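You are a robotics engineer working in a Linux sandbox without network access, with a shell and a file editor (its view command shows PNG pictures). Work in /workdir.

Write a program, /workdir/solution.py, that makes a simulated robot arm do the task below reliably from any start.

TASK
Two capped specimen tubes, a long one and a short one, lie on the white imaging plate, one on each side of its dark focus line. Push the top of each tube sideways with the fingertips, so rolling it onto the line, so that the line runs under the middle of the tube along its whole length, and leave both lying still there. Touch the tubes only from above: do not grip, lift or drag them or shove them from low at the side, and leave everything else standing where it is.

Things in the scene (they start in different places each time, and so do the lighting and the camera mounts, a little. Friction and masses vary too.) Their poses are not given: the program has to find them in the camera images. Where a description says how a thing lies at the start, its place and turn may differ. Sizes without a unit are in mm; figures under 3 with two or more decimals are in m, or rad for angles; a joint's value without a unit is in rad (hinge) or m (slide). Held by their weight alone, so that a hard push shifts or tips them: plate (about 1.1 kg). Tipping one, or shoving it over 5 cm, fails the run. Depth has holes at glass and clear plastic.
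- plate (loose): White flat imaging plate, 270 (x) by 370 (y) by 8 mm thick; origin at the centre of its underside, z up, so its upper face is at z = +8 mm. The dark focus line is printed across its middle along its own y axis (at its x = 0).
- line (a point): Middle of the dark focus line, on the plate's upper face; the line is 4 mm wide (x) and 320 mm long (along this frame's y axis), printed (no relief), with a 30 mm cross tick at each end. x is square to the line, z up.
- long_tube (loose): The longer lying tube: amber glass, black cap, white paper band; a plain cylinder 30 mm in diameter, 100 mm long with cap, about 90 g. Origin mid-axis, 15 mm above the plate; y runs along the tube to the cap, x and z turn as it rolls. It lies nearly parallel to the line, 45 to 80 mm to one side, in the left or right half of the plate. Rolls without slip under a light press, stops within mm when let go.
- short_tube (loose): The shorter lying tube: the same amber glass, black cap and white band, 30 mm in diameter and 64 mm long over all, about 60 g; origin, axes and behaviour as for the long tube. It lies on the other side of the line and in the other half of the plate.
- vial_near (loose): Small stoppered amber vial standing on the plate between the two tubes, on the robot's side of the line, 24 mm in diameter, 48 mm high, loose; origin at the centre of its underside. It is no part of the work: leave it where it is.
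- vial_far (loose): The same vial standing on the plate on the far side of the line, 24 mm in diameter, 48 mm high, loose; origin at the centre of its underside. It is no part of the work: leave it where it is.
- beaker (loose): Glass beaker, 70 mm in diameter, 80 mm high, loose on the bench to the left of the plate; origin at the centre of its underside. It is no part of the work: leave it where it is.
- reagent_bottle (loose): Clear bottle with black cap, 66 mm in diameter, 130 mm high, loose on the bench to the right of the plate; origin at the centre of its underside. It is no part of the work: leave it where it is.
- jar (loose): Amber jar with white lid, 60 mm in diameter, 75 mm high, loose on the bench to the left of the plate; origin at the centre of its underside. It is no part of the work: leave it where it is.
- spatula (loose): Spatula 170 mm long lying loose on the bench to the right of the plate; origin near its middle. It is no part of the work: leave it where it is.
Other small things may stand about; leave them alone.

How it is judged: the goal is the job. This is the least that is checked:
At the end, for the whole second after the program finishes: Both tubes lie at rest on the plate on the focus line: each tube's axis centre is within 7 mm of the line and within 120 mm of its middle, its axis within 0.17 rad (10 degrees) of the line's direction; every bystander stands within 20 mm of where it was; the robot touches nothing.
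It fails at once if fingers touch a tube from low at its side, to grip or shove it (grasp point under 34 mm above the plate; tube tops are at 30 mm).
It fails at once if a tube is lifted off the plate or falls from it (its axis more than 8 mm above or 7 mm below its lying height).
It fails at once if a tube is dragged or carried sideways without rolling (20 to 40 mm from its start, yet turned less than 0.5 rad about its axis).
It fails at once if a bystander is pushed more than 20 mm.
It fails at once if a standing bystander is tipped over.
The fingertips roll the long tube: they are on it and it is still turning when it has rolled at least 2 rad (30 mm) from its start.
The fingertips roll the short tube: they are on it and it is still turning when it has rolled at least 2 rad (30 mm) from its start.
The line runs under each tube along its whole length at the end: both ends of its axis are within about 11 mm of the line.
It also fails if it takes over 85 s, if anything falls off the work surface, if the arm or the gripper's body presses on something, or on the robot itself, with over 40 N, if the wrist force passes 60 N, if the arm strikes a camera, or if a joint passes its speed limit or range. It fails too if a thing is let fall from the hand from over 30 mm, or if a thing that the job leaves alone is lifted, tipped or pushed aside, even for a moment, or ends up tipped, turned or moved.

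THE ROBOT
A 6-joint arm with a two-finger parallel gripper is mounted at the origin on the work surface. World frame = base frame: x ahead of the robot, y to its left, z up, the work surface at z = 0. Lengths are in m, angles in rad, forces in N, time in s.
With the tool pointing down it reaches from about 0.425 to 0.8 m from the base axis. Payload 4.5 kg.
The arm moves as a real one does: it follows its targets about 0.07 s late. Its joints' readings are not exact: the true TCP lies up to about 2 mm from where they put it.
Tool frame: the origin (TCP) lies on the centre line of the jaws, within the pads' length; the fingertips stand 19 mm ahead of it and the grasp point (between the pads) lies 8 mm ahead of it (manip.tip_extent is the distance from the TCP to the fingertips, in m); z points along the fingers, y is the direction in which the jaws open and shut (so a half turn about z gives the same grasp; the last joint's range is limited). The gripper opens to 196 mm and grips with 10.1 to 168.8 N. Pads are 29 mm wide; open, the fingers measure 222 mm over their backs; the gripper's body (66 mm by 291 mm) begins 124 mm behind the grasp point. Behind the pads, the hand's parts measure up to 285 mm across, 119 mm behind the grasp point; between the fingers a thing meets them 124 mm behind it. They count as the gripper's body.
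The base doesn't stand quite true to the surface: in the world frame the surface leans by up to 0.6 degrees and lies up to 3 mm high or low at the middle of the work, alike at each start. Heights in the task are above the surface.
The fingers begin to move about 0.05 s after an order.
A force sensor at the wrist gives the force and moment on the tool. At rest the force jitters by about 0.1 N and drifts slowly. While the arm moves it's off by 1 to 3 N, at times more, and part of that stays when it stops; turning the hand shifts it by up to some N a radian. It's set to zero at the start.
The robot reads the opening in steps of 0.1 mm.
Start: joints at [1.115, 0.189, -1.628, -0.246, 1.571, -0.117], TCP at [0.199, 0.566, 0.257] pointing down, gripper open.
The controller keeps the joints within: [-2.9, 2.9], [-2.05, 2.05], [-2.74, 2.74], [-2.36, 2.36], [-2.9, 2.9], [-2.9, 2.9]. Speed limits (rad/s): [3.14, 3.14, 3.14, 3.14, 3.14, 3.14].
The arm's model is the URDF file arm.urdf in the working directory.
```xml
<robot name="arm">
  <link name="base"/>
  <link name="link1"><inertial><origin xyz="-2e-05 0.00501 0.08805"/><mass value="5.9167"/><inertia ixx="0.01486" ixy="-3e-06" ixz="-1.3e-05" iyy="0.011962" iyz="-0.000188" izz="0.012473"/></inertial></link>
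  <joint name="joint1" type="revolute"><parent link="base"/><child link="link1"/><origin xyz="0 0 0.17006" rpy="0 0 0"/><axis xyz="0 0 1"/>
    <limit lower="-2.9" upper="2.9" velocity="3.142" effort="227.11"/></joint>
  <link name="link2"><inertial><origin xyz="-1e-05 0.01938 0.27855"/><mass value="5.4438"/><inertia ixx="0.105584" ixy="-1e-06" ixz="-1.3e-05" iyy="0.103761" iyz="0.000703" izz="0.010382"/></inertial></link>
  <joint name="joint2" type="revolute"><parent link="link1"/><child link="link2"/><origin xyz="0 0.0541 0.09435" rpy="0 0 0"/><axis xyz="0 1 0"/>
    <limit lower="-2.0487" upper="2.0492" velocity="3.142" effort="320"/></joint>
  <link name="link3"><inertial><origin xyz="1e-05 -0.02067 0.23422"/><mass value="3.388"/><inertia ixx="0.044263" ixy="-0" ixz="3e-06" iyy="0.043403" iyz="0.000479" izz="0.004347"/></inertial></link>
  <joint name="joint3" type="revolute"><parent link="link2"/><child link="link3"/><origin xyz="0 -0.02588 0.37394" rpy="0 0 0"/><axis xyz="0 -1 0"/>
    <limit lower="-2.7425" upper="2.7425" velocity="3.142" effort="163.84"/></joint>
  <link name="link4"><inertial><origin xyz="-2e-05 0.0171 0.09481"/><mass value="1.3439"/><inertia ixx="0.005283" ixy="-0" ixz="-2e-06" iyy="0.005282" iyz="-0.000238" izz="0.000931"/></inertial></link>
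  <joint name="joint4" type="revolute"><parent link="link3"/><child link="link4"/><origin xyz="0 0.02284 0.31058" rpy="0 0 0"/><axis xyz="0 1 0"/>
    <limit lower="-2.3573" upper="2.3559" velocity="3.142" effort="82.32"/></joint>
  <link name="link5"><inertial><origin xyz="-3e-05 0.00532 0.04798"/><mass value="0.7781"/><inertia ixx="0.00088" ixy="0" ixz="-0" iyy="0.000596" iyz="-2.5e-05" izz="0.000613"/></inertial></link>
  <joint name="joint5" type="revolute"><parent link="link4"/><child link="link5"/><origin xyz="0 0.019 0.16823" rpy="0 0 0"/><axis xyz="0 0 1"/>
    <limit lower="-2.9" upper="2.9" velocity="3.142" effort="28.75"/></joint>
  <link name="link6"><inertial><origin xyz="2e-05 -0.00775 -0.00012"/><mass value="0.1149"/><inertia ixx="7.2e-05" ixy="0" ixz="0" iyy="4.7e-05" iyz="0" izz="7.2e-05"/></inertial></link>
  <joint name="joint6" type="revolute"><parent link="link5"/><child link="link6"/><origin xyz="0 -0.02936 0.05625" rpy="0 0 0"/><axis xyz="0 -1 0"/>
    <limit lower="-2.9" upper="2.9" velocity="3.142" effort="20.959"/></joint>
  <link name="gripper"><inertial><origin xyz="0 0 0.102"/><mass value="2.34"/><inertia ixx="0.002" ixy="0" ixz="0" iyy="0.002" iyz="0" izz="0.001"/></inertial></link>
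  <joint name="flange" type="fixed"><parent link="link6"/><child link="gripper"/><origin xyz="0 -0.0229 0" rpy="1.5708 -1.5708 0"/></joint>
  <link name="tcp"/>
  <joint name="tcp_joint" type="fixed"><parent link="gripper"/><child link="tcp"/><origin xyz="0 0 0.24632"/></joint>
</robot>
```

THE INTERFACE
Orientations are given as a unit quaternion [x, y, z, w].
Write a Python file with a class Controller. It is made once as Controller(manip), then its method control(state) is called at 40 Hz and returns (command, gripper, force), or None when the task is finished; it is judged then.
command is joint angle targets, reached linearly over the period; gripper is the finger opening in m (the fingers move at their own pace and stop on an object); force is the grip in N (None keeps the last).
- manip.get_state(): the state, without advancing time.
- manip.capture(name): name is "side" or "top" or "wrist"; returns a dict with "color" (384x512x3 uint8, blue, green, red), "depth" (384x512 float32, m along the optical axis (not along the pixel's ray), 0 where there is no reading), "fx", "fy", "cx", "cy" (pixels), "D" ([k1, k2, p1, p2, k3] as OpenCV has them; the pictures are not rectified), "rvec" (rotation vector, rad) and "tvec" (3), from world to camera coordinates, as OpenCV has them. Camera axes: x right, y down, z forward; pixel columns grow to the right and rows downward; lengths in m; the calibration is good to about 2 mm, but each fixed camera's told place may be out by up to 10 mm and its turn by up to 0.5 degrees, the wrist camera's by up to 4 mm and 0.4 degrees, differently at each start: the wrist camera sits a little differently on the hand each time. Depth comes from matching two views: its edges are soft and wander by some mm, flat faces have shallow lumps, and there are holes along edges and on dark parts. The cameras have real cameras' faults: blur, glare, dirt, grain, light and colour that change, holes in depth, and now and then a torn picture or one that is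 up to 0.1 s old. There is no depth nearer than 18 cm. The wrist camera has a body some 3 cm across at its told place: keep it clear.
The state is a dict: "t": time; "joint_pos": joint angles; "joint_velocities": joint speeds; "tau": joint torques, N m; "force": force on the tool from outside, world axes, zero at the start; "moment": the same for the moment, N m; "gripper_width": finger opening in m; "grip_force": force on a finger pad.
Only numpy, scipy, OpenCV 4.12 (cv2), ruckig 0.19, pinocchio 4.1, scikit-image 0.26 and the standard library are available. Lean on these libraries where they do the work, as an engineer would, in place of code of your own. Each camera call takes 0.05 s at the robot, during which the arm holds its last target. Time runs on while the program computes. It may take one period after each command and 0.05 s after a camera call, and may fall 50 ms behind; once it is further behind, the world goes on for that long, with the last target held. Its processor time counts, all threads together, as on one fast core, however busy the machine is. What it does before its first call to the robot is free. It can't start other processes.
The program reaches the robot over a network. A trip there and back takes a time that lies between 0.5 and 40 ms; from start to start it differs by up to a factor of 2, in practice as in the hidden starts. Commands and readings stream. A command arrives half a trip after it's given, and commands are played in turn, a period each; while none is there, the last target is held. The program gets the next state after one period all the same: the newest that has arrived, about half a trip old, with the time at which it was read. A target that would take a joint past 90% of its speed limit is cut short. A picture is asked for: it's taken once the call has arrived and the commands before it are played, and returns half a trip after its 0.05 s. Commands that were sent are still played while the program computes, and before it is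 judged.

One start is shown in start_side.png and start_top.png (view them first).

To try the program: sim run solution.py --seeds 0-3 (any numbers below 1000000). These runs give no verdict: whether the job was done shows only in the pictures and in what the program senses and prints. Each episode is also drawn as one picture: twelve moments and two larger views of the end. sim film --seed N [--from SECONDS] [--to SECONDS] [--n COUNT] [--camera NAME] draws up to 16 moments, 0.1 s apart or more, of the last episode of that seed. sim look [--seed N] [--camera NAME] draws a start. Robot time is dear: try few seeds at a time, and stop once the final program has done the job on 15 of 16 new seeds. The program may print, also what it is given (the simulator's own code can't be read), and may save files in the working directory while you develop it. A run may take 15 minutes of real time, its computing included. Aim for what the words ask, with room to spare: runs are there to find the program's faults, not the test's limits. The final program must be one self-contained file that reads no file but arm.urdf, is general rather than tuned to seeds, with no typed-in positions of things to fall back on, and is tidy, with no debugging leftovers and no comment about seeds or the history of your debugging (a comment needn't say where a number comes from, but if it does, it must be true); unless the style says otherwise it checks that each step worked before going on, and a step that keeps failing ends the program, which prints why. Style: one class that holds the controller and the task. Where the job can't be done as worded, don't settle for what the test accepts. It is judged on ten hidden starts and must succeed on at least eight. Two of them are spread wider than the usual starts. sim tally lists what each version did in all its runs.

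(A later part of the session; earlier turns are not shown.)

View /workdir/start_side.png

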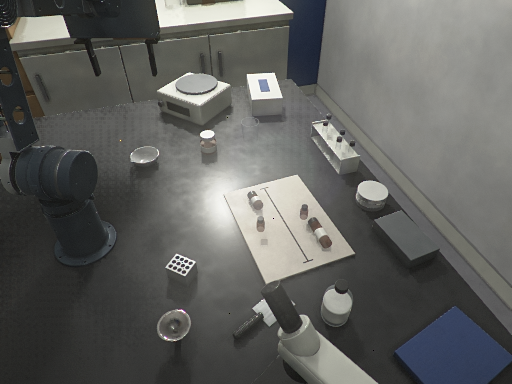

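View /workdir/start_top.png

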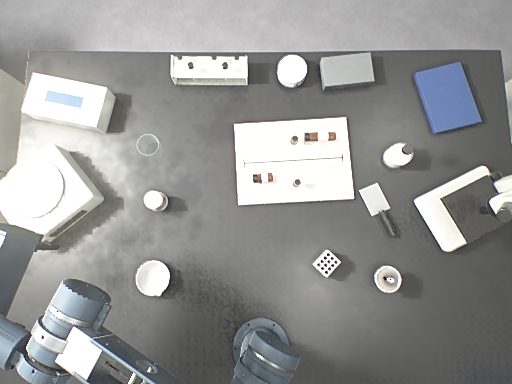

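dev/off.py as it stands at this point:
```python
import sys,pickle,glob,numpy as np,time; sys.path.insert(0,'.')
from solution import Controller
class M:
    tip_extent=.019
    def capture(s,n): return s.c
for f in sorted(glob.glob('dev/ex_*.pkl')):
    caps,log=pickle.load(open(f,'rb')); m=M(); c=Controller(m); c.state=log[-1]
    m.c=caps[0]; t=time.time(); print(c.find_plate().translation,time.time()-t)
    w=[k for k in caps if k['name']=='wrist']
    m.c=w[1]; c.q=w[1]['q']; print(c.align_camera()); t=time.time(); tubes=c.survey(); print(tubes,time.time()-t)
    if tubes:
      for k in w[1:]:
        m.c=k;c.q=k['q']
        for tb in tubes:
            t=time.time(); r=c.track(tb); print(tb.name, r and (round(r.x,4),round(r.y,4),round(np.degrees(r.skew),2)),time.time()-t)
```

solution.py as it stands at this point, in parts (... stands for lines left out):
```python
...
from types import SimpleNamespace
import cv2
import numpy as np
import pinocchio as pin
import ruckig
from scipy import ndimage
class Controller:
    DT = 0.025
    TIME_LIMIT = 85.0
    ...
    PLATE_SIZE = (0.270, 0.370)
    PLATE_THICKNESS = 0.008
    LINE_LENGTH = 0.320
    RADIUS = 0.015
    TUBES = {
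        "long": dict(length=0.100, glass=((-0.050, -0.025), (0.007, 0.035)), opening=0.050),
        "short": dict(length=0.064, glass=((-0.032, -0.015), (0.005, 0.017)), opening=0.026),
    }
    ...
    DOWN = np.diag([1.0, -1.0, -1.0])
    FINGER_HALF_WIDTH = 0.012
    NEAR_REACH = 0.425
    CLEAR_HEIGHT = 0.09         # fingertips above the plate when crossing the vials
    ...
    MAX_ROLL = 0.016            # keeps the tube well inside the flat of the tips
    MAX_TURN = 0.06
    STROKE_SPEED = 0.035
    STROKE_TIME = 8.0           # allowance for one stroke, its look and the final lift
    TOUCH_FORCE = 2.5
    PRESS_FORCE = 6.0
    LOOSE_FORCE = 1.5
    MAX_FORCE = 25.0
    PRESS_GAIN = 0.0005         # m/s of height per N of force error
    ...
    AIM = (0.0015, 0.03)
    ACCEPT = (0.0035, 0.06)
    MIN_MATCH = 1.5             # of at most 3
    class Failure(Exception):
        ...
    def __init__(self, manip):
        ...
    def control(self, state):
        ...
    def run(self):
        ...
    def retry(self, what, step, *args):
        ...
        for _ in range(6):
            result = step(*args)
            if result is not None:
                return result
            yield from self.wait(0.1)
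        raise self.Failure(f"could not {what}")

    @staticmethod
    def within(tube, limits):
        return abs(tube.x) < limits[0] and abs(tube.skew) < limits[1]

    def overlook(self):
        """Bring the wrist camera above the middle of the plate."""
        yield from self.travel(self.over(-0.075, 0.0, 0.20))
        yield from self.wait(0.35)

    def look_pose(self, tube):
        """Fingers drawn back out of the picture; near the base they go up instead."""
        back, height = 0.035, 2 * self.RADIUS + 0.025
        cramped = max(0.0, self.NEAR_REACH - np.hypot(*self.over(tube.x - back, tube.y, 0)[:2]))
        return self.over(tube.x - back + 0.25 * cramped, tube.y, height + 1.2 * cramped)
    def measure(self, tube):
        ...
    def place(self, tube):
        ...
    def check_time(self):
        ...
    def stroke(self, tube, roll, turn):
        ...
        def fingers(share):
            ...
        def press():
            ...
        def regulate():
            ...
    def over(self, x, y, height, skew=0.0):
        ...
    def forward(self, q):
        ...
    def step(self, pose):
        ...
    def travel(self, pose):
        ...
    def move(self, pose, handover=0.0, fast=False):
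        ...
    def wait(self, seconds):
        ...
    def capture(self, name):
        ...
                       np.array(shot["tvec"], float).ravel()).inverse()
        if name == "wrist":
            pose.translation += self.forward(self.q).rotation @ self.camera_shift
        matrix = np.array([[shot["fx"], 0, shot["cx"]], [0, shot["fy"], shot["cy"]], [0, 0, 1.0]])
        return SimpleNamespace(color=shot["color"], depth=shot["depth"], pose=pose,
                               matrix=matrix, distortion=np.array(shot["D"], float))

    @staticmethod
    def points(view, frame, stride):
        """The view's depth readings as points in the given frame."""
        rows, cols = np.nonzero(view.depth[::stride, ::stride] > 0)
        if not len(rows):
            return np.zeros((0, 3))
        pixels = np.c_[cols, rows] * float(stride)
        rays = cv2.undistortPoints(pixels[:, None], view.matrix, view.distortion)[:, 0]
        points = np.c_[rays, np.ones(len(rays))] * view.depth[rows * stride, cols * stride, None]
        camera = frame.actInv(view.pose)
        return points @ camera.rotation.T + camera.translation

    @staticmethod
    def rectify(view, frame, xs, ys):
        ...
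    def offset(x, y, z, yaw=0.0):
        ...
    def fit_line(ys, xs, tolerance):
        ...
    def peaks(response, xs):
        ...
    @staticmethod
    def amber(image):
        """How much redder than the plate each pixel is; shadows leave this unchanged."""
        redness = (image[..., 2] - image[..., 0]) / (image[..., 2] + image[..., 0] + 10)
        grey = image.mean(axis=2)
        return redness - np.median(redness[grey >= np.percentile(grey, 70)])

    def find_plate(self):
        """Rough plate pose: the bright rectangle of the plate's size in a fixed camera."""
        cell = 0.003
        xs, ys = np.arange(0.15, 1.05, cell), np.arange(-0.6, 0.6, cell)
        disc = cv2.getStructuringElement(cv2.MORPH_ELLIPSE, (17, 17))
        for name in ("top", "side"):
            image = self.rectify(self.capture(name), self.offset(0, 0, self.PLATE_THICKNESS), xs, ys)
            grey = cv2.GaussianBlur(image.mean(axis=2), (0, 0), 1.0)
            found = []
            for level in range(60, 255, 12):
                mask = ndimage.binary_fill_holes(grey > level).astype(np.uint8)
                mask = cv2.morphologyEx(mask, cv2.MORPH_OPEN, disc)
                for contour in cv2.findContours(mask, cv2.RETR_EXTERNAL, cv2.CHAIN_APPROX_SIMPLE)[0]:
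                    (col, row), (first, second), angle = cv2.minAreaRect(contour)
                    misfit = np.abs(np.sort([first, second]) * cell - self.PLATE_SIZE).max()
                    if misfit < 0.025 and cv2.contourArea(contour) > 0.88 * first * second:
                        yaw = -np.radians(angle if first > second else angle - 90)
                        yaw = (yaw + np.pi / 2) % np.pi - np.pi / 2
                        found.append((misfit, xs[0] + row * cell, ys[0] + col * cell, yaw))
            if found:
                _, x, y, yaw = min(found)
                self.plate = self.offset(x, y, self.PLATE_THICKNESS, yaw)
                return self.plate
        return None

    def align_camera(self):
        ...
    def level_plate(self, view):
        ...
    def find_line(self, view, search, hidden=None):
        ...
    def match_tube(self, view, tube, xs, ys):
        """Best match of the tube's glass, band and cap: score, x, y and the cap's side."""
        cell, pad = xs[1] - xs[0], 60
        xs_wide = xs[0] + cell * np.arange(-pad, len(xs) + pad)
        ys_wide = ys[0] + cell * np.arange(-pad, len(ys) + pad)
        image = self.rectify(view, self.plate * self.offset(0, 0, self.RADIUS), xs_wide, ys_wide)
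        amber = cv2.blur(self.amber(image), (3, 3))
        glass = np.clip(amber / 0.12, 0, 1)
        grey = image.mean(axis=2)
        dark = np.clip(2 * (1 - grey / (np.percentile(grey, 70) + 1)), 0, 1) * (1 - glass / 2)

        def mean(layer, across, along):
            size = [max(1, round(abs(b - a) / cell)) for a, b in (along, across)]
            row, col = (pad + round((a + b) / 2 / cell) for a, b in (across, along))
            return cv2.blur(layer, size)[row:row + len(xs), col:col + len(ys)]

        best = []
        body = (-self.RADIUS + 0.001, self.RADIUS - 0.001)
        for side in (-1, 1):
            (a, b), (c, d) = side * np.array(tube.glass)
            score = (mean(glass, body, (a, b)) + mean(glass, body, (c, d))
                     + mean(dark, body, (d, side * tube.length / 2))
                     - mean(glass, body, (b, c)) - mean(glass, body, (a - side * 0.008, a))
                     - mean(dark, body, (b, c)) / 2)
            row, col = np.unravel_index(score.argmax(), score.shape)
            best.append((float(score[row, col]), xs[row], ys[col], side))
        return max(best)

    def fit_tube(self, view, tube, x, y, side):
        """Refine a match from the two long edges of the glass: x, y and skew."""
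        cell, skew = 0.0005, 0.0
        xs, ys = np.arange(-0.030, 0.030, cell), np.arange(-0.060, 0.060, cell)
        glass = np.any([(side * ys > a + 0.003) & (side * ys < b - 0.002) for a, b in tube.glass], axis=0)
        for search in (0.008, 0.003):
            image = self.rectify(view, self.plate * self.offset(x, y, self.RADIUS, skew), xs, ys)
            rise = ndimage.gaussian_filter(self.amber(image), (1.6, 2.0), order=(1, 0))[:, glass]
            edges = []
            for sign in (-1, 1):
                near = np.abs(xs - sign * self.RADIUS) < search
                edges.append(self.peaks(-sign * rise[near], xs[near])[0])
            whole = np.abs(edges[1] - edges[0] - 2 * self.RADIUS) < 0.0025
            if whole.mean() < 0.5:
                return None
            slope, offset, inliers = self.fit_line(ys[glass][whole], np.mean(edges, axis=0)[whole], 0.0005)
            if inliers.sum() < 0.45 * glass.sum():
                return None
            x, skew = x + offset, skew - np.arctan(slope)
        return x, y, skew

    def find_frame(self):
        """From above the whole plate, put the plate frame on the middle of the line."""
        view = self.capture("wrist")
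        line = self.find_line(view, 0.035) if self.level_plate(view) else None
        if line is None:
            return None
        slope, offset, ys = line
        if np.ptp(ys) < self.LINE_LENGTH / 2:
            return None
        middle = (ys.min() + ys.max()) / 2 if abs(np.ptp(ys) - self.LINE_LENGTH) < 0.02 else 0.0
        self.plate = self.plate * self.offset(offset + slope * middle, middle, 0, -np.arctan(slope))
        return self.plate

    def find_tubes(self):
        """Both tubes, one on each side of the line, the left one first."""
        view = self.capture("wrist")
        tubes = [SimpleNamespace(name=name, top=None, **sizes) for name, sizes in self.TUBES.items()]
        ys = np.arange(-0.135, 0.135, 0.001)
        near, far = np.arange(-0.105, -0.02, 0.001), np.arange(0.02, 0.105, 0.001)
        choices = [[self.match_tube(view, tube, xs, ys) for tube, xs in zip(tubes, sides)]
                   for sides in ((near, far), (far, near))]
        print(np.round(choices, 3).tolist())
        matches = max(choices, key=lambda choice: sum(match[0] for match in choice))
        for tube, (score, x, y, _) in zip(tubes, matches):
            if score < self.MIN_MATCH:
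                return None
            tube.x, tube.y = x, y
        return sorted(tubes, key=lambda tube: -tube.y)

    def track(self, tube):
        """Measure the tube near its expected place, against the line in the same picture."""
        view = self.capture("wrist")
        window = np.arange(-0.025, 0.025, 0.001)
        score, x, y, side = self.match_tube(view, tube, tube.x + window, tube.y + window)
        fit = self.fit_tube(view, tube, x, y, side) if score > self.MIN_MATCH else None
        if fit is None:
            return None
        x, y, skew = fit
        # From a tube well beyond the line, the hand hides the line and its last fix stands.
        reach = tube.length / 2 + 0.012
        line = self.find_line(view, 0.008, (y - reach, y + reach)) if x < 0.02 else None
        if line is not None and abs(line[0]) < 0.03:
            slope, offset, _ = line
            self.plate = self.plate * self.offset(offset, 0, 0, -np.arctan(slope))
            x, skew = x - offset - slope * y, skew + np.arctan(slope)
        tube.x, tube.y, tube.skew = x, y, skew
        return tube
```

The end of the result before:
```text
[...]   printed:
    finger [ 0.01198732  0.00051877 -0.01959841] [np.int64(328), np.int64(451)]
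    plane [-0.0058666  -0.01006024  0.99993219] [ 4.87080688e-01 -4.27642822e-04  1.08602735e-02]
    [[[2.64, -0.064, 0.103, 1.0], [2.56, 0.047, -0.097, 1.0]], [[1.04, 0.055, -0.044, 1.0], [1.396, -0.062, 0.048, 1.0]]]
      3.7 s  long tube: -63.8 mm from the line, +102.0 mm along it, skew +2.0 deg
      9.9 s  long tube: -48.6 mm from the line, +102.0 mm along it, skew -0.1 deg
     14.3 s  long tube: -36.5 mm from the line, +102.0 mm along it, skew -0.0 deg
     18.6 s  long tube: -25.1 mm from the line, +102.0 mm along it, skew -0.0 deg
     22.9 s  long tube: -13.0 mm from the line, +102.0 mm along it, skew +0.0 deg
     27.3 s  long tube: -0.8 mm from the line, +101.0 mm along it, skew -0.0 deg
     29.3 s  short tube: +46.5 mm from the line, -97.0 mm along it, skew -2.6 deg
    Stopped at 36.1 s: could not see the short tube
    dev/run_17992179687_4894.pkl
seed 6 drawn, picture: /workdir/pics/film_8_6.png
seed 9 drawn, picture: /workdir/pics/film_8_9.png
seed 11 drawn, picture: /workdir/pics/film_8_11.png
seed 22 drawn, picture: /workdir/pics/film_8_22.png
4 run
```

```bash
cd /workdir; cat > dev/s3.py <<'E'
import pickle,glob,cv2,numpy as np,sys
sys.path.insert(0,'.')
from solution import Controller as C
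rows=[]
for f in sorted(glob.glob('dev/run_*'))[-4:]:
    caps,log=pickle.load(open(f,'rb')); print(f,len(caps),[round(c['t'],1) for c in caps], min(l['joint_pos'][2] for l in log))
    ims=[caps[i]['color'][:250] for i in (-7,-1)]
    ims+= [cv2.cvtColor(np.clip(60+C.amber(i.astype('f4'))*600,0,255).astype('u1'),cv2.COLOR_GRAY2BGR) for i in ims]
    rows.append(np.hstack(ims))
cv2.imwrite('/tmp/a.png',np.vstack(rows))
E
python3 dev/s3.py
```

View /tmp/a.png

```text
dev/run_17992179446_4551.pkl 12 [0.0, 2.2, 2.2, 2.2, 3.8, 10.7, 15.3, 15.5, 15.6, 15.8, 16.0, 16.2] -2.4814560773202383
dev/run_17992179678_5935.pkl 17 [0.0, 2.4, 2.4, 2.4, 4.2, 10.4, 15.0, 19.6, 24.2, 26.1, 32.2, 36.5, 36.7, 36.9, 37.0, 37.2, 37.4] -2.289435059793888
dev/run_17992179687_4894.pkl 17 [0.0, 2.4, 2.4, 2.4, 3.7, 9.9, 14.3, 18.6, 22.9, 27.3, 29.3, 34.9, 35.1, 35.3, 35.5, 35.7, 35.9] -2.550584473508787
dev/run_17992179894_5102.pkl 22 [0.0, 2.4, 2.4, 2.4, 4.1, 9.4, 13.9, 18.5, 23.1, 27.7, 29.7, 34.7, 39.0, 43.3, 47.5, 51.6, 53.2, 53.4, 53.6, 53.8, 54.0, 54.2] -2.420730506932362
```

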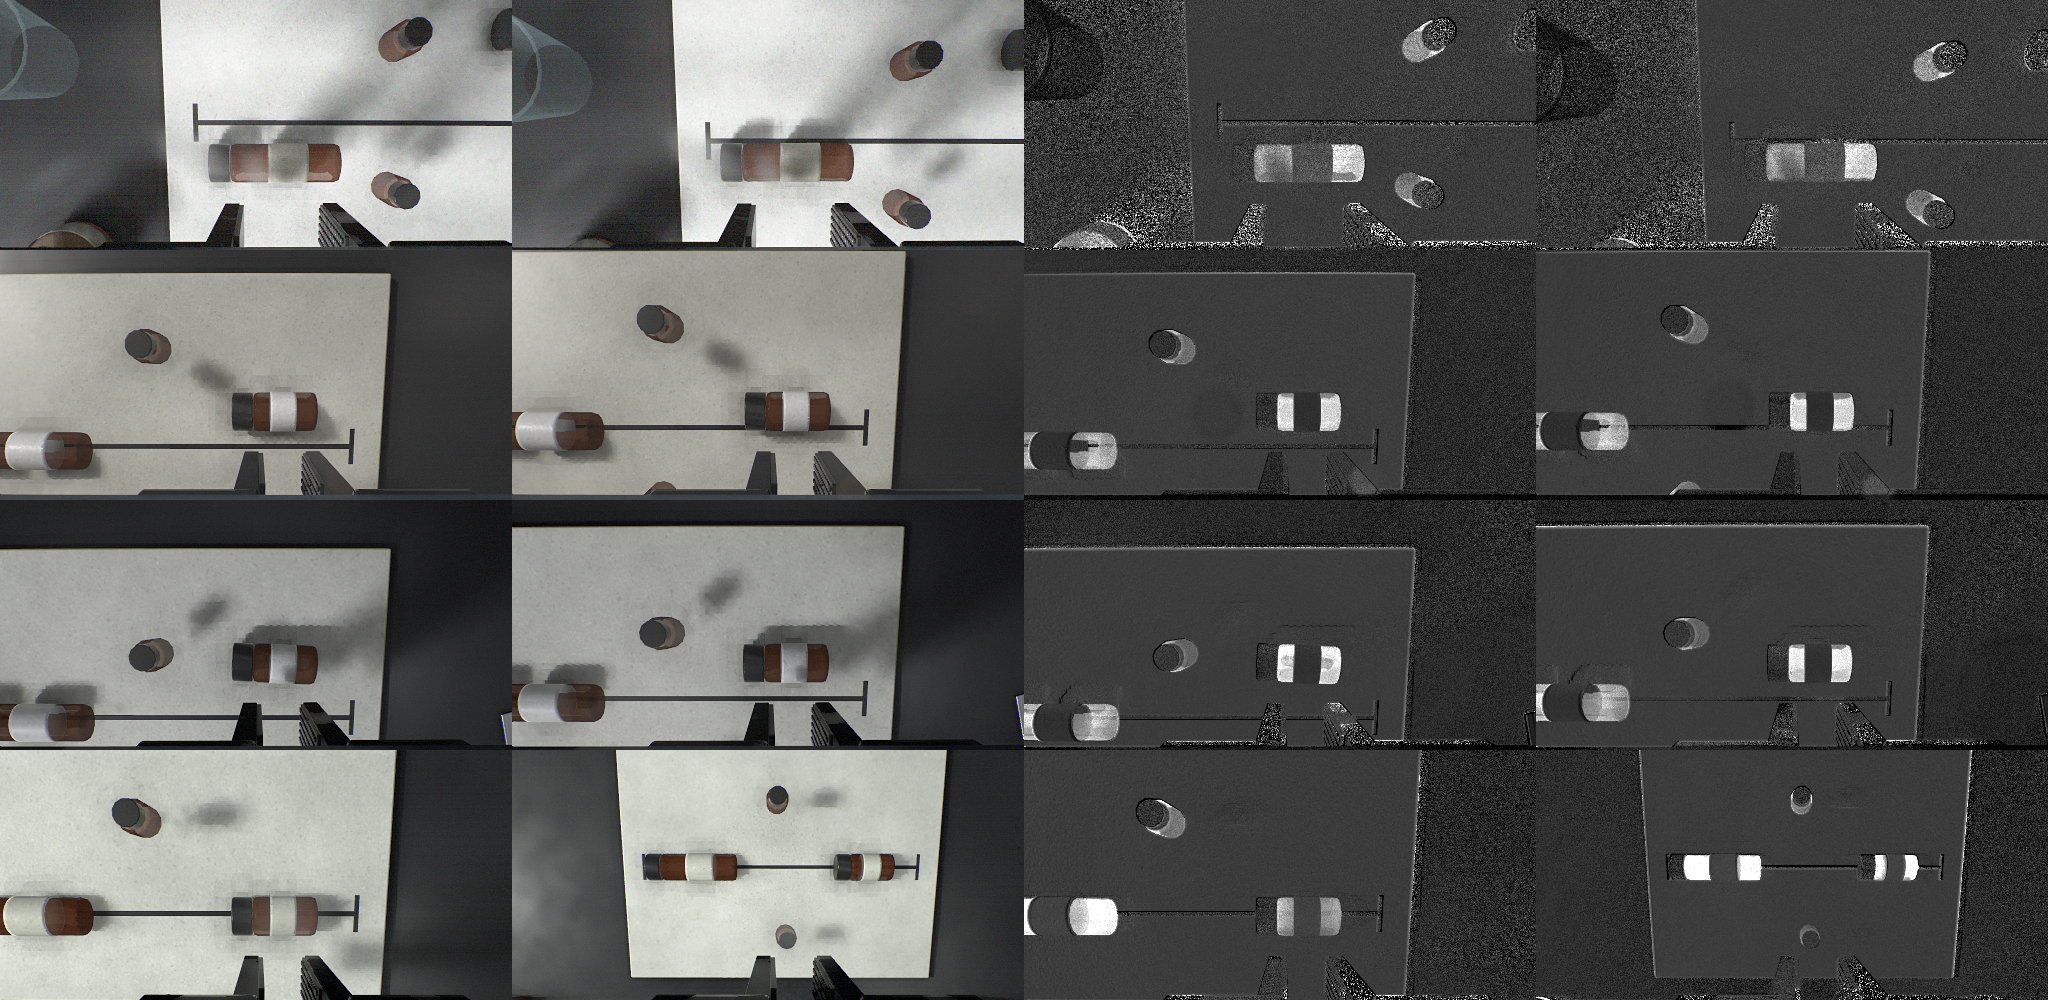

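```bash
cd /workdir; cat > dev/replay.py <<'E'
import sys,pickle,glob,numpy as np,time,io,contextlib; sys.path.insert(0,'.')
from solution import Controller
from scipy import ndimage
class M:
    tip_extent=.019
    def capture(s,n): return s.c
def setup(f):
    caps,log=pickle.load(open(f,'rb')); m=M(); c=Controller(m); c.state={'gripper_width':.04}
    with contextlib.redirect_stdout(io.StringIO()):
        m.c=caps[0]; c.find_plate(); m.c=caps[1]; c.q=caps[1]['q']; c.align_camera(); c.find_frame(); tubes=c.find_tubes()
    return caps,m,c,tubes
if __name__=='__main__':
  for f in sorted(glob.glob('dev/run_*'))[int(sys.argv[1]):]:
    caps,m,c,tubes=setup(f); print(f)
    for k in caps[4:]:
        m.c=k; c.q=k['q']; tip=c.plate.actInv(c.forward(c.q).translation)
        for tb in tubes:
            if tip[2]<.18:
                if abs(tip[1]-tb.y)>.03: continue
                tb.x=tip[0]+.033
            v=c.capture('wrist'); w=np.arange(-.025,.025,.001); sc,x,y,side=c.match_tube(v,tb,tb.x+w,tb.y+w)
            xs,ys=np.arange(-.03,.03,.0005),np.arange(-.06,.06,.0005)
            glass = np.any([(side * ys > a + 0.003) & (side * ys < b - 0.002) for a, b in tb.glass], axis=0)
            im=c.rectify(v,c.plate*c.offset(x,y,.015),xs,ys); rise=ndimage.gaussian_filter(c.amber(im),(1.6,2),order=(1,0))[:,glass]
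            e=[c.peaks(-s*rise[abs(xs-s*.015)<.008],xs[abs(xs-s*.015)<.008])[0] for s in(-1,1)]
            r=c.track(tb)
            print(round(k['t'],1),tb.name,round(sc,2),np.round(np.percentile(e[1]-e[0],[10,50,90])*1e3,1),r and f'{r.x*1e3:.2f} {r.y*1e3:.0f} {np.degrees(r.skew):.2f}')
E
python3 dev/replay.py -4
```

```text
dev/run_17992179446_4551.pkl
3.8 long 2.01 [28.3 28.6 29.2] -45.36 95 -1.06
10.7 long 2.03 [28.5 29.  29.2] -31.06 95 0.05
15.3 long 2.03 [26.5 27.3 29.3] None
15.5 long 2.04 [26.7 27.3 29.3] None
15.6 long 2.03 [26.4 27.3 28.6] None
15.8 long 2.05 [26.4 27.1 27.6] None
16.0 long 2.02 [26.5 27.1 28.3] None
16.2 long 2.03 [26.6 27.2 29.8] None
dev/run_17992179678_5935.pkl
4.2 long 2.44 [28.  28.5 28.7] -55.07 100 2.37
10.4 long 2.44 [28.3 28.5 28.8] -41.87 101 0.09
15.0 long 2.51 [27.9 28.1 28.4] -28.22 101 0.02
19.6 long 2.64 [29.  29.3 29.7] -14.25 101 -0.07
24.2 long 2.36 [28.1 28.4 28.6] -0.92 101 -0.19
26.1 short 2.78 [28.1 28.8 29. ] 46.05 -98 -2.45
32.2 short 2.79 [25.3 28.9 29.2] 30.37 -97 0.06
36.5 short 2.76 [24.  24.5 27.7] None
36.7 short 2.76 [23.8 24.4 27.8] None
36.9 short 2.76 [24.  24.4 27.7] None
37.0 short 2.76 [24.  24.5 27.7] None
37.2 short 2.77 [23.9 24.4 28. ] None
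37.4 short 2.75 [24.  24.4 25.1] None
dev/run_17992179687_4894.pkl
3.7 long 2.7 [28.2 28.6 28.9] -63.82 102 1.97
9.9 long 2.55 [28.6 29.1 29.2] -48.61 102 -0.08
14.3 long 2.45 [27.4 27.7 27.9] -36.53 102 -0.02
18.6 long 2.3 [28.3 28.6 28.7] -25.14 102 -0.04
22.9 long 2.42 [28.9 29.2 29.2] -12.96 102 0.03
27.3 long 2.42 [28.6 29.  29.1] -0.75 101 -0.01
29.3 short 2.61 [28.3 28.9 29. ] 46.50 -97 -2.57
34.9 short 2.68 [25.3 26.1 28.1] None
35.1 short 2.68 [25.3 25.9 27.9] None
35.3 short 2.68 [25.3 25.9 28.2] None
35.5 short 2.68 [25.3 26.2 28.4] None
35.7 short 2.68 [25.3 26.2 28.9] None
35.9 short 2.68 [25.3 26.2 28.4] None
dev/run_17992179894_5102.pkl
4.1 long 2.54 [28.7 28.9 29. ] -75.70 100 -2.07
9.4 long 2.58 [28.7 29.  29.2] -61.14 100 -1.15
13.9 long 2.58 [27.  27.7 28. ] -45.89 99 -0.66
18.5 long 2.6 [28.8 29.1 29.2] -31.41 99 -0.69
23.1 long 2.6 [29.3 29.5 29.7] -15.94 99 -0.59
27.7 long 2.55 [28.1 28.3 28.6] -1.06 99 -0.12
29.7 short 2.55 [28.6 29.4 29.5] 78.91 -95 0.05
34.7 short 2.58 [28.4 29.3 29.4] 62.89 -94 0.06
39.0 short 2.57 [28.8 29.3 29.5] 46.99 -94 0.00
43.3 short 2.55 [28.6 29.2 29.3] 31.07 -94 -0.05
47.5 short 2.56 [27.7 28.6 29.2] 14.48 -95 -0.52
51.6 short 2.53 [28.8 29.4 29.8] -0.85 -94 0.15
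53.2 long 2.49 [27.1 27.3 27.4] None
53.2 short 2.59 [23.5 24.2 27.8] None
53.4 long 2.47 [27.3 27.4 27.6] None
53.4 short 2.56 [23.5 24.4 27.8] None
53.6 long 2.5 [27.2 27.3 27.5] None
53.6 short 2.59 [23.6 25.1 28.1] None
53.8 long 2.48 [27.2 27.3 27.7] None
53.8 short 2.56 [23.5 25.2 28.4] None
54.0 long 2.51 [27.1 27.3 27.5] None
54.0 short 2.58 [24.4 27.7 28.3] -0.80 -96 0.15
54.2 long 2.49 [27.1 27.2 27.5] None
54.2 short 2.57 [23.9 26.9 28.1] None
```

```bash
cd /workdir; python3 - <<'E'
s=open('solution.py').read()
a=s.index("    @staticmethod\n    def amber"); b=s.index("    def find_plate")
s=s[:a]+'''    @staticmethod
    def amber(image):
        """Each pixel's excess of red over the plate's own tint; shadows have none."""
        grey = image.mean(axis=2)
        blue, _, red = np.median(image[grey >= np.percentile(grey, 70)], axis=0) + 1
        return image[..., 2] - image[..., 0] * red / blue

'''+s[b:]
s=s.replace('''        amber = cv2.blur(self.amber(image), (3, 3))
        glass = np.clip(amber / 0.12, 0, 1)
''','''        glass = np.clip(cv2.blur(self.amber(image), (3, 3)) / 20, 0, 1)
''')
open('solution.py','w').write(s)
E
python3 dev/replay.py 0; python3 dev/off.py 2>&1 | tail -3; sed -i "s/C.amber(i.astype('f4'))\*600/C.amber(i.astype('f4'))*3/" dev/s3.py; python3 dev/s3.py >/dev/null
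```

View /tmp/a.png

```text
dev/run_17992175007_5859.pkl
10.7 short 2.53 [28.  29.  29.3] -40.35 99 -1.08
15.0 short 2.54 [27.9 28.7 29.1] -29.12 99 -0.44
19.4 short 2.54 [28.1 29.4 30. ] -16.65 99 -0.64
19.6 short 2.52 [26.2 29.6 30.1] -16.65 99 -0.72
23.5 short 2.58 [28.  29.  29.1] -10.67 99 -0.04
27.6 short 2.57 [28.4 28.9 29.1] -2.30 99 -0.20
31.3 short 2.56 [28.1 29.  29.2] -2.15 99 -0.18
34.9 short 2.54 [28.1 28.9 29. ] -2.29 99 -0.05
38.6 short 2.57 [28.2 28.9 29.1] -2.19 98 0.07
42.3 short 2.57 [28.1 29.1 29.2] -2.08 98 -0.01
dev/run_17992176505_5813.pkl
9.9 short 2.56 [28.4 29.2 29.3] -55.78 92 -0.10
14.3 short 2.64 [28.4 28.9 29.1] -42.18 92 -0.25
18.9 short 2.63 [28.4 29.1 29.2] -28.65 92 0.08
23.3 short 2.53 [29.1 29.8 29.9] -14.58 93 0.25
27.9 short 2.58 [28.2 28.5 28.8] -1.34 93 0.01
29.7 long 2.6 [29.  29.2 29.4] 63.88 -105 -0.58
35.5 long 2.62 [28.6 29.  29.1] 47.74 -105 -0.06
39.8 long 2.56 [29.2 29.8 29.9] 31.67 -104 0.06
44.2 long 2.62 [28.9 29.2 29.3] 15.60 -103 -0.08
48.5 long 2.59 [28.8 28.9 29. ] -0.15 -103 0.03
dev/run_17992179446_4551.pkl
3.8 long 1.97 [28.3 28.7 29.3] -45.42 95 -1.07
10.7 long 2.0 [28.4 29.  29.2] -31.06 95 0.09
15.3 long 1.98 [26.5 27.3 29.2] None
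15.5 long 1.98 [26.8 27.5 29.5] None
15.6 long 1.98 [26.5 27.3 28.6] None
15.8 long 2.01 [26.5 27.3 27.8] None
16.0 long 1.97 [26.4 27.  28.2] None
16.2 long 1.99 [26.6 27.3 30. ] None
dev/run_17992179678_5935.pkl
4.2 long 2.47 [28.1 28.6 28.7] -55.10 100 2.35
10.4 long 2.51 [28.3 28.5 28.8] -41.89 101 0.08
15.0 long 2.58 [28.  28.2 28.5] -28.27 101 -0.04
19.6 long 2.65 [29.  29.4 29.8] -14.27 101 -0.10
24.2 long 2.39 [28.2 28.4 28.5] -0.95 101 -0.20
26.1 short 2.74 [28.1 28.8 29. ] 46.02 -98 -2.51
32.2 short 2.76 [28.  29.  29.3] 30.39 -97 -0.00
36.5 short 2.7 [28.2 29.1 29.2] 14.54 -97 -0.19
36.7 short 2.71 [28.2 29.  29.1] 14.51 -97 -0.13
36.9 short 2.72 [28.1 29.1 29.2] 14.47 -97 -0.14
37.0 short 2.72 [28.2 29.  29.3] 14.53 -97 -0.16
37.2 short 2.72 [28.2 29.1 29.2] 14.52 -97 -0.25
37.4 short 2.71 [28.3 29.1 29.3] 14.49 -97 -0.29
dev/run_17992179687_4894.pkl
3.7 long 2.7 [28.3 28.6 28.9] -63.88 102 1.95
9.9 long 2.58 [28.5 29.  29.2] -48.58 102 -0.10
14.3 long 2.43 [27.5 27.8 28. ] -36.61 102 -0.01
18.6 long 2.32 [28.4 28.7 28.8] -25.17 102 -0.04
22.9 long 2.43 [29.  29.3 29.3] -12.98 102 0.02
27.3 long 2.42 [28.5 29.1 29.1] -0.81 102 -0.02
29.3 short 2.55 [28.4 29.  29.2] 46.48 -97 -2.60
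34.9 short 2.59 [25.7 26.3 28.6] None
35.1 short 2.59 [25.6 26.1 28.2] None
35.3 short 2.59 [25.7 26.3 29. ] None
35.5 short 2.59 [25.7 28.  29. ] 30.75 -96 0.08
35.7 short 2.59 [25.7 28.8 29.2] 30.78 -96 0.04
35.9 short 2.59 [25.6 27.3 29. ] 30.78 -96 -0.02
dev/run_17992179894_5102.pkl
4.1 long 2.37 [28.7 28.9 29.1] -75.78 100 -2.07
9.4 long 2.55 [28.7 28.9 29.2] -61.17 100 -1.15
13.9 long 2.54 [27.6 28.3 28.6] -46.15 99 -0.83
18.5 long 2.56 [28.8 29.1 29.3] -31.42 99 -0.67
23.1 long 2.56 [29.3 29.6 29.8] -16.02 99 -0.54
27.7 long 2.49 [28.3 28.4 28.7] -1.07 99 -0.12
29.7 short 2.48 [28.6 29.4 29.5] 78.86 -95 0.09
34.7 short 2.51 [28.5 29.4 29.6] 62.87 -95 0.05
39.0 short 2.51 [28.7 29.2 29.4] 46.93 -94 -0.01
43.3 short 2.51 [28.6 29.3 29.4] 31.04 -94 -0.07
47.5 short 2.47 [27.5 29.  29.6] 14.41 -95 -0.80
51.6 short 2.51 [28.7 29.4 29.8] -0.81 -94 0.12
53.2 long 2.36 [27.5 27.7 27.9] -1.22 101 0.02
53.2 short 2.51 [26.8 28.3 28.6] -0.87 -96 -0.26
53.4 long 2.45 [27.7 27.9 28. ] -1.14 101 -0.03
53.4 short 2.46 [26.9 28.3 28.6] -0.87 -96 0.13
53.6 long 2.42 [27.4 27.8 28. ] -0.93 101 -0.09
53.6 short 2.51 [24.6 28.  28.9] -0.92 -96 0.33
53.8 long 2.45 [27.5 27.7 28. ] -0.92 101 -0.12
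53.8 short 2.48 [26.6 28.5 29.2] -1.04 -96 0.19
54.0 long 2.37 [27.4 27.7 28. ] -0.95 101 -0.09
54.0 short 2.5 [26.6 28.7 29.2] -1.01 -96 0.24
54.2 long 2.4 [27.4 27.7 27.9] -0.95 101 -0.12
54.2 short 2.49 [25.6 28.  28.9] -0.89 -96 -0.14
    m.c=w[1]; c.q=w[1]['q']; print(c.align_camera()); t=time.time(); tubes=c.survey(); print(tubes,time.time()-t)
                                                                           ^^^^^^^^
AttributeError: 'Controller' object has no attribute 'survey'
```

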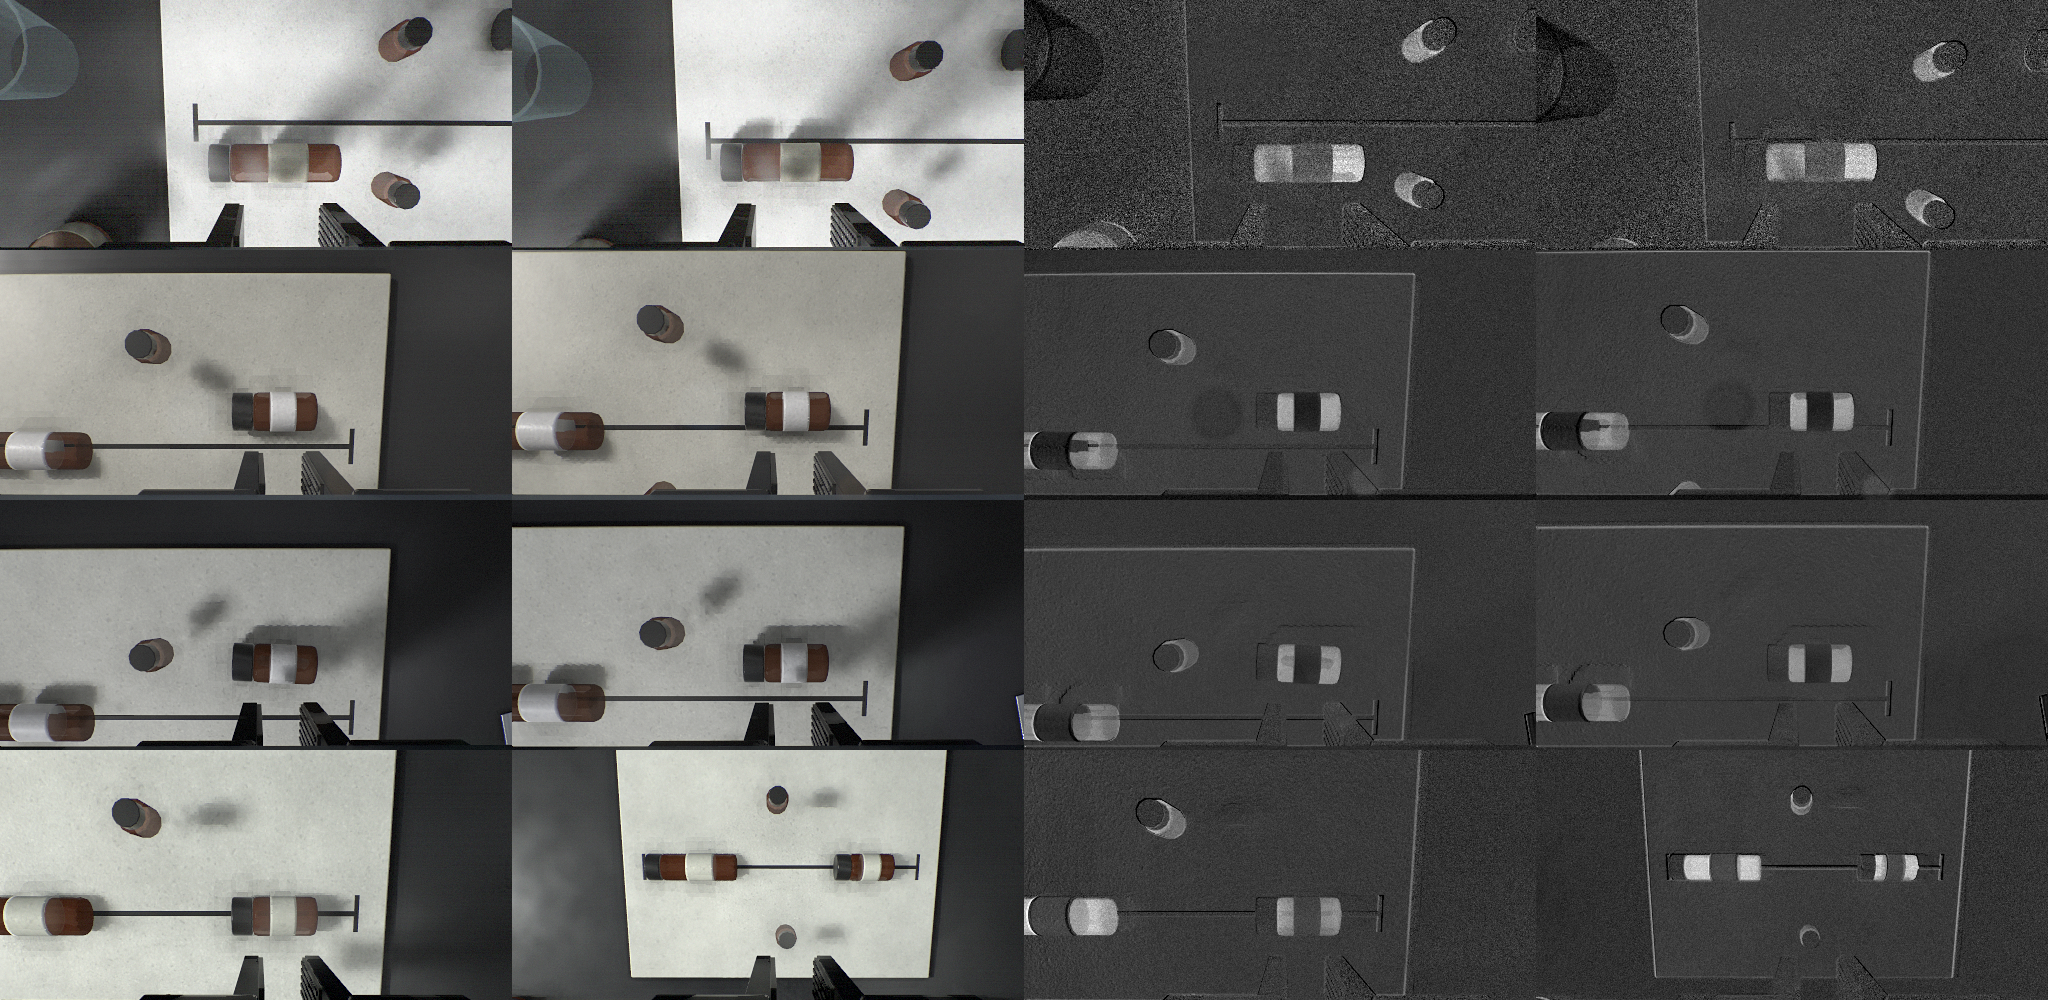

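```bash
cd /workdir; cat > dev/s4.py <<'E'
import sys; sys.path.insert(0,'dev')
from replay import *
import cv2
fs=sorted(glob.glob('dev/run_*')); rows=[]
for f,i,n,x0 in((fs[2],6,0,-.016),(fs[4],11,1,.03),(fs[5],17,1,0)):
    caps,m,c,tubes=setup(f); m.c=caps[i]; c.q=m.c['q']; tb=tubes[n]; v=c.capture('wrist'); w=np.arange(-.025,.025,.001)
    sc,x,y,side=c.match_tube(v,tb,x0+w,tb.y+w)
    im=c.rectify(v,c.plate*c.offset(x,y,.015),np.arange(-.025,.025,.000125),np.arange(-.06,.06,.000125))
    rows.append(np.hstack([im,cv2.cvtColor(np.clip(60+c.amber(im)*3,0,255),cv2.COLOR_GRAY2BGR)]))
cv2.imwrite('/tmp/a.png',np.vstack(rows).astype('u1'))
E
python3 dev/s4.py
```

View /tmp/a.png

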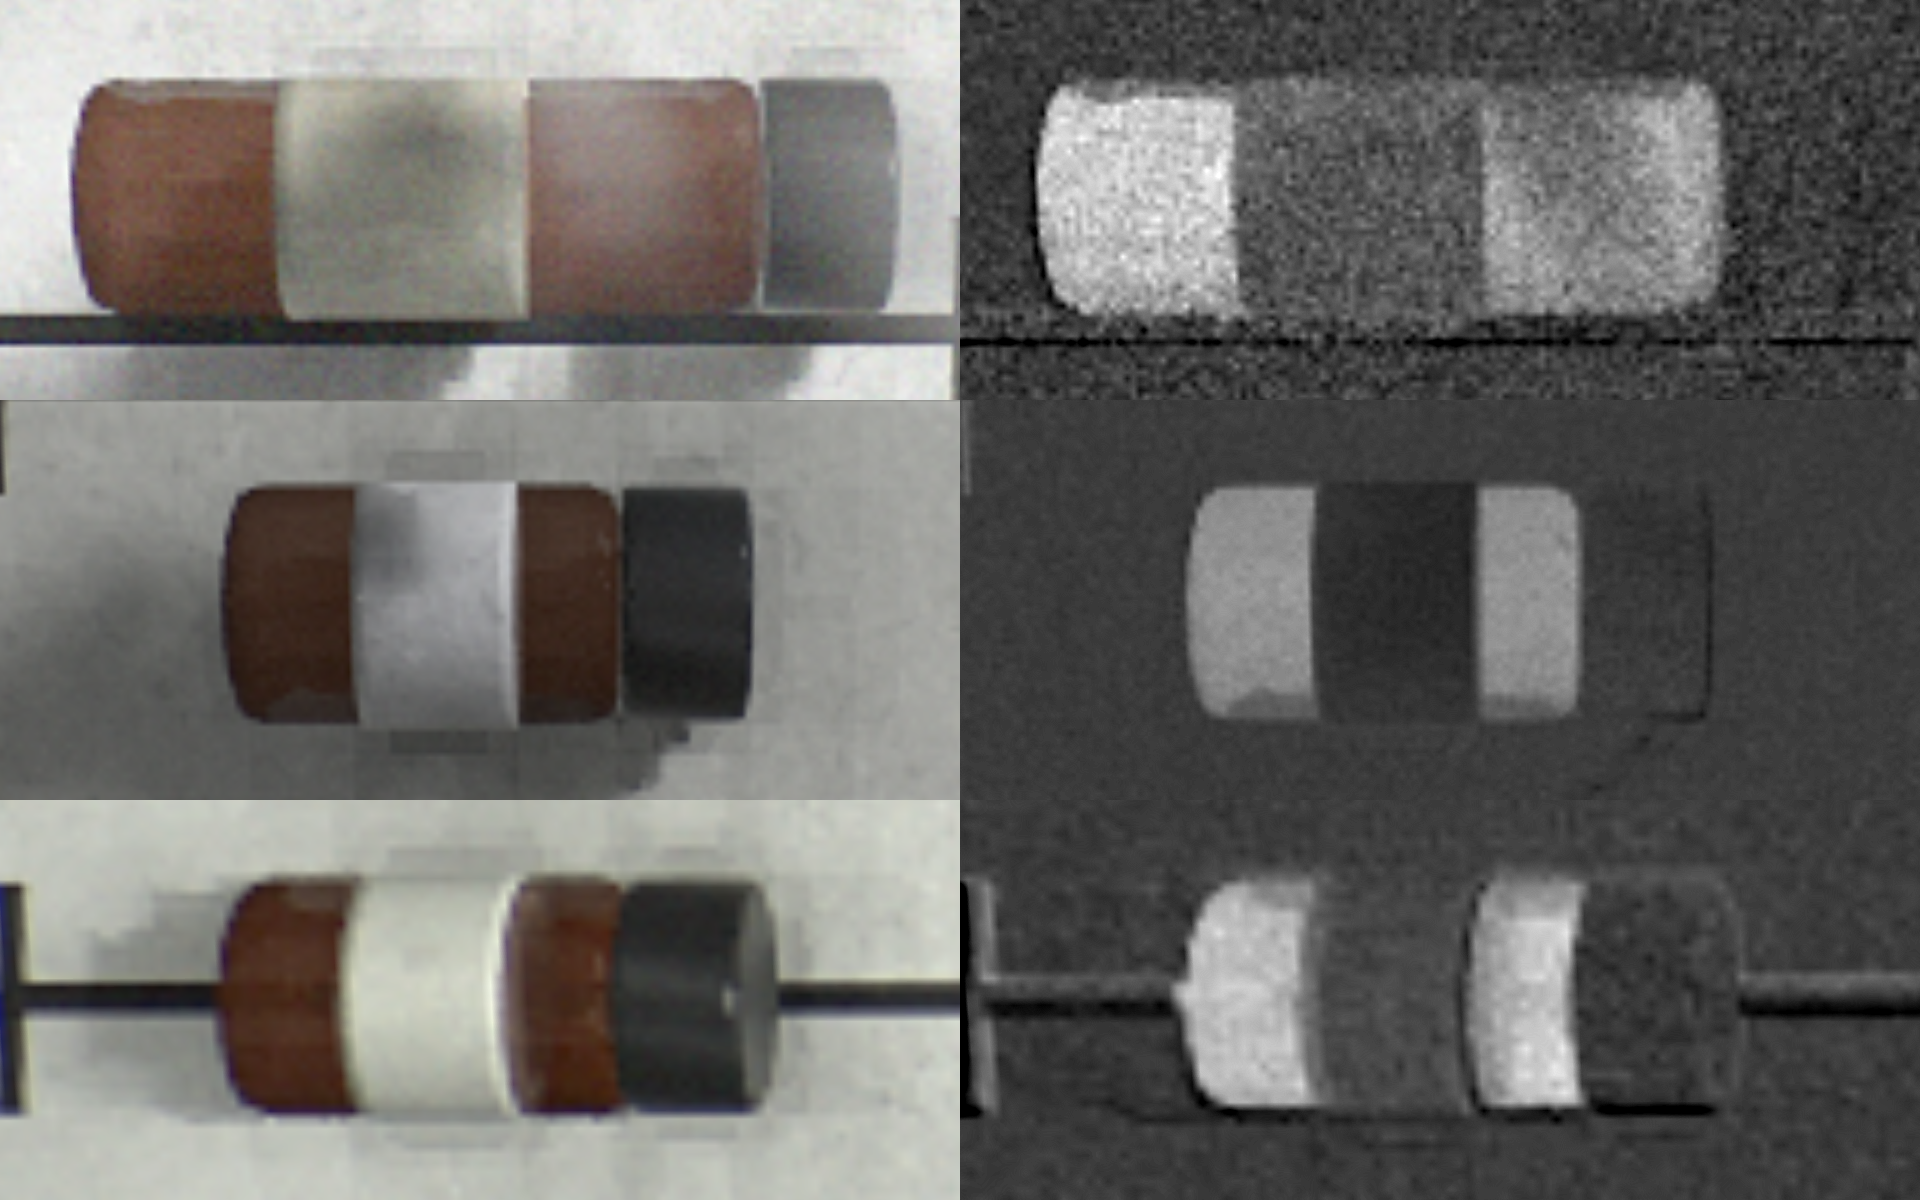

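```bash
cd /workdir; python3 - <<'E'
s=open('solution.py').read()
a=s.index("    def fit_tube"); b=s.index("    def find_frame")
s=s[:a]+'''    def fit_tube(self, view, tube, x, y):
        """Refine a match to the x and skew at which both long edges of the tube show best."""
        cell, half = 0.0005, tube.length / 2 - 0.004
        xs, ys = np.arange(-0.030, 0.030, cell), np.arange(-half, half, cell)
        image = self.rectify(view, self.plate * self.offset(x, y, self.RADIUS), xs, ys)
        shade, tint = (ndimage.gaussian_filter(layer, (1.2, 2.0), order=(1, 0))
                       for layer in (image.mean(axis=2), self.amber(image)))
        edges = np.sqrt(np.abs(shade) + np.maximum(0, -np.sign(xs)[:, None] * tint))
        skews = np.arange(-0.25, 0.25, 0.004)
        shears = (np.array([[1, 0, 0], [skew, 1, -skew * half / cell]]) for skew in skews)
        profiles = np.array([cv2.warpAffine(edges, shear, edges.shape[::-1]).mean(axis=1)
                             for shear in shears]).T
        width = round(2 * self.RADIUS / cell) - 1
        centres = xs[:-width] + width * cell / 2
        near = np.abs(centres) < 0.005
        pairs = np.sqrt(profiles[:-width] * profiles[width:])[near]
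        offsets, strengths = self.peaks(pairs, centres[near])
        best = strengths.argmax()
        print("clarity", round(strengths[best] / np.median(pairs), 2), end=" ")
        if strengths[best] < 1.3 * np.median(pairs):
            return None
        return x + offsets[best], skews[best]

'''+s[b:]
s=s.replace('''score, x, y, side = self.match_tube''','score, x, y = self.match_tube').replace("self.fit_tube(view, tube, x, y, side)","self.fit_tube(view, tube, x, y)").replace("x, y, skew = fit","x, skew = fit")
s=s.replace("xs[row], ys[col], side))","xs[row], ys[col]))").replace("score, x, y and the cap's side.","score, x and y.").replace("(score, x, y, _)","(score, x, y)")
open('solution.py','w').write(s)
s=open('dev/replay.py').read()
a=s.index("sc,x,y,side"); b=s.index("            r=c.track")
s=s[:a]+"sc,x,y=c.match_tube(v,tb,tb.x+w,tb.y+w)\n"+s[b:].replace("np.round(np.percentile(e[1]-e[0],[10,50,90])*1e3,1),","")
open('dev/replay.py','w').write(s)
E
time python3 dev/replay.py 0
```

```text
dev/run_17992175007_5859.pkl
clarity 2.33 10.7 short 2.53 -40.09 99 -1.51
clarity 2.36 15.0 short 2.54 -28.91 99 -0.11
clarity 2.09 19.4 short 2.54 -16.31 99 -1.27
clarity 2.16 19.6 short 2.52 -16.42 99 -1.47
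clarity 2.41 23.5 short 2.58 -10.43 99 -0.10
clarity 2.45 27.6 short 2.57 -2.07 99 -0.11
clarity 2.46 31.3 short 2.56 -1.96 99 -0.11
clarity 2.41 34.9 short 2.54 -2.04 99 -0.12
clarity 2.47 38.6 short 2.57 -1.94 98 -0.10
clarity 2.47 42.3 short 2.57 -1.81 98 -0.13
dev/run_17992176505_5813.pkl
clarity 2.43 9.9 short 2.56 -55.57 92 -0.12
clarity 2.41 14.3 short 2.64 -41.98 92 -0.10
clarity 2.36 18.9 short 2.63 -28.55 92 0.10
clarity 1.92 23.3 short 2.53 -14.51 93 -0.10
clarity 2.33 27.9 short 2.58 -0.80 93 -0.12
clarity 2.88 29.7 long 2.6 63.98 -105 -0.80
clarity 2.8 35.5 long 2.62 47.74 -105 -0.11
clarity 2.75 39.8 long 2.56 31.77 -104 0.11
clarity 2.74 44.2 long 2.62 15.60 -103 0.11
clarity 2.68 48.5 long 2.59 0.00 -103 -0.07
dev/run_17992179446_4551.pkl
clarity 2.58 3.8 long 1.97 -45.16 95 -0.82
clarity 2.54 10.7 long 2.0 -30.81 95 0.15
clarity 2.24 15.3 long 1.98 -15.81 95 0.11
clarity 2.16 15.5 long 1.98 -15.59 95 0.06
clarity 2.19 15.6 long 1.98 -15.77 95 0.18
clarity 2.21 15.8 long 2.01 -15.72 95 0.10
clarity 2.13 16.0 long 1.97 -15.76 95 0.13
clarity 2.13 16.2 long 1.99 -15.67 95 0.09
dev/run_17992179678_5935.pkl
clarity 2.47 4.2 long 2.47 -54.84 100 2.16
clarity 2.55 10.4 long 2.51 -41.58 101 0.13
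clarity 2.29 15.0 long 2.58 -27.84 101 -0.14
clarity 1.83 19.6 long 2.65 -12.00 101 0.15
clarity 2.46 24.2 long 2.39 -0.72 101 -0.13
clarity 2.18 26.1 short 2.74 46.21 -98 -2.41
clarity 2.04 32.2 short 2.76 30.51 -97 0.11
clarity 2.0 36.5 short 2.7 14.77 -97 -0.12
clarity 2.05 36.7 short 2.71 14.76 -97 -0.14
clarity 2.04 36.9 short 2.72 14.76 -97 -0.11
clarity 2.04 37.0 short 2.72 14.79 -97 -0.11
clarity 2.08 37.2 short 2.72 14.73 -97 -0.12
clarity 2.04 37.4 short 2.71 14.68 -97 0.10
dev/run_17992179687_4894.pkl
clarity 2.64 3.7 long 2.7 -63.67 102 2.11
clarity 2.58 9.9 long 2.58 -48.25 102 -0.10
clarity 2.67 14.3 long 2.43 -36.45 102 0.17
clarity 2.68 18.6 long 2.32 -24.89 102 0.07
clarity 2.69 22.9 long 2.43 -12.69 102 -0.12
clarity 2.86 27.3 long 2.42 -0.59 102 -0.05
clarity 2.37 29.3 short 2.55 46.68 -97 -2.18
clarity 2.2 34.9 short 2.59 30.94 -96 0.11
clarity 2.21 35.1 short 2.59 30.94 -96 0.11
clarity 2.21 35.3 short 2.59 30.92 -96 0.11
clarity 2.2 35.5 short 2.59 30.92 -96 0.11
clarity 2.2 35.7 short 2.59 30.99 -96 0.11
clarity 2.23 35.9 short 2.59 31.01 -96 0.11
dev/run_17992179894_5102.pkl
clarity 2.54 4.1 long 2.37 -75.45 100 -2.17
clarity 2.38 9.4 long 2.55 -60.85 100 -1.32
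clarity 2.42 13.9 long 2.54 -46.10 99 -0.72
clarity 2.46 18.5 long 2.56 -31.30 99 -0.88
clarity 2.1 23.1 long 2.56 -16.00 99 -0.52
clarity 2.57 27.7 long 2.49 -0.62 99 -0.15
clarity 2.06 29.7 short 2.48 79.03 -95 -0.11
clarity 2.0 34.7 short 2.51 62.78 -95 -0.11
clarity 1.97 39.0 short 2.51 46.82 -94 -0.11
clarity 2.05 43.3 short 2.51 31.13 -94 -0.11
clarity 1.99 47.5 short 2.47 14.44 -95 -0.10
clarity 2.05 51.6 short 2.51 -0.78 -94 -0.14
clarity 2.43 53.2 long 2.36 -0.52 101 0.17
clarity 1.99 53.2 short 2.5 -0.23 -96 0.13
clarity 2.41 53.4 long 2.44 -0.57 101 -0.10
clarity 1.95 53.4 short 2.47 -0.21 -96 0.10
clarity 2.38 53.6 long 2.42 -0.35 101 0.07
clarity 1.96 53.6 short 2.47 -0.36 -96 0.13
clarity 2.35 53.8 long 2.44 -0.36 101 -0.13
clarity 1.94 53.8 short 2.48 -0.32 -96 0.12
clarity 2.39 54.0 long 2.43 -0.39 101 -0.13
clarity 1.95 54.0 short 2.5 -0.40 -96 -0.10
clarity 2.39 54.2 long 2.4 -0.39 101 -0.12
clarity 1.93 54.2 short 2.49 -0.34 -96 0.12

real	0m4.891s
user	0m6.503s
sys	0m0.644s
```

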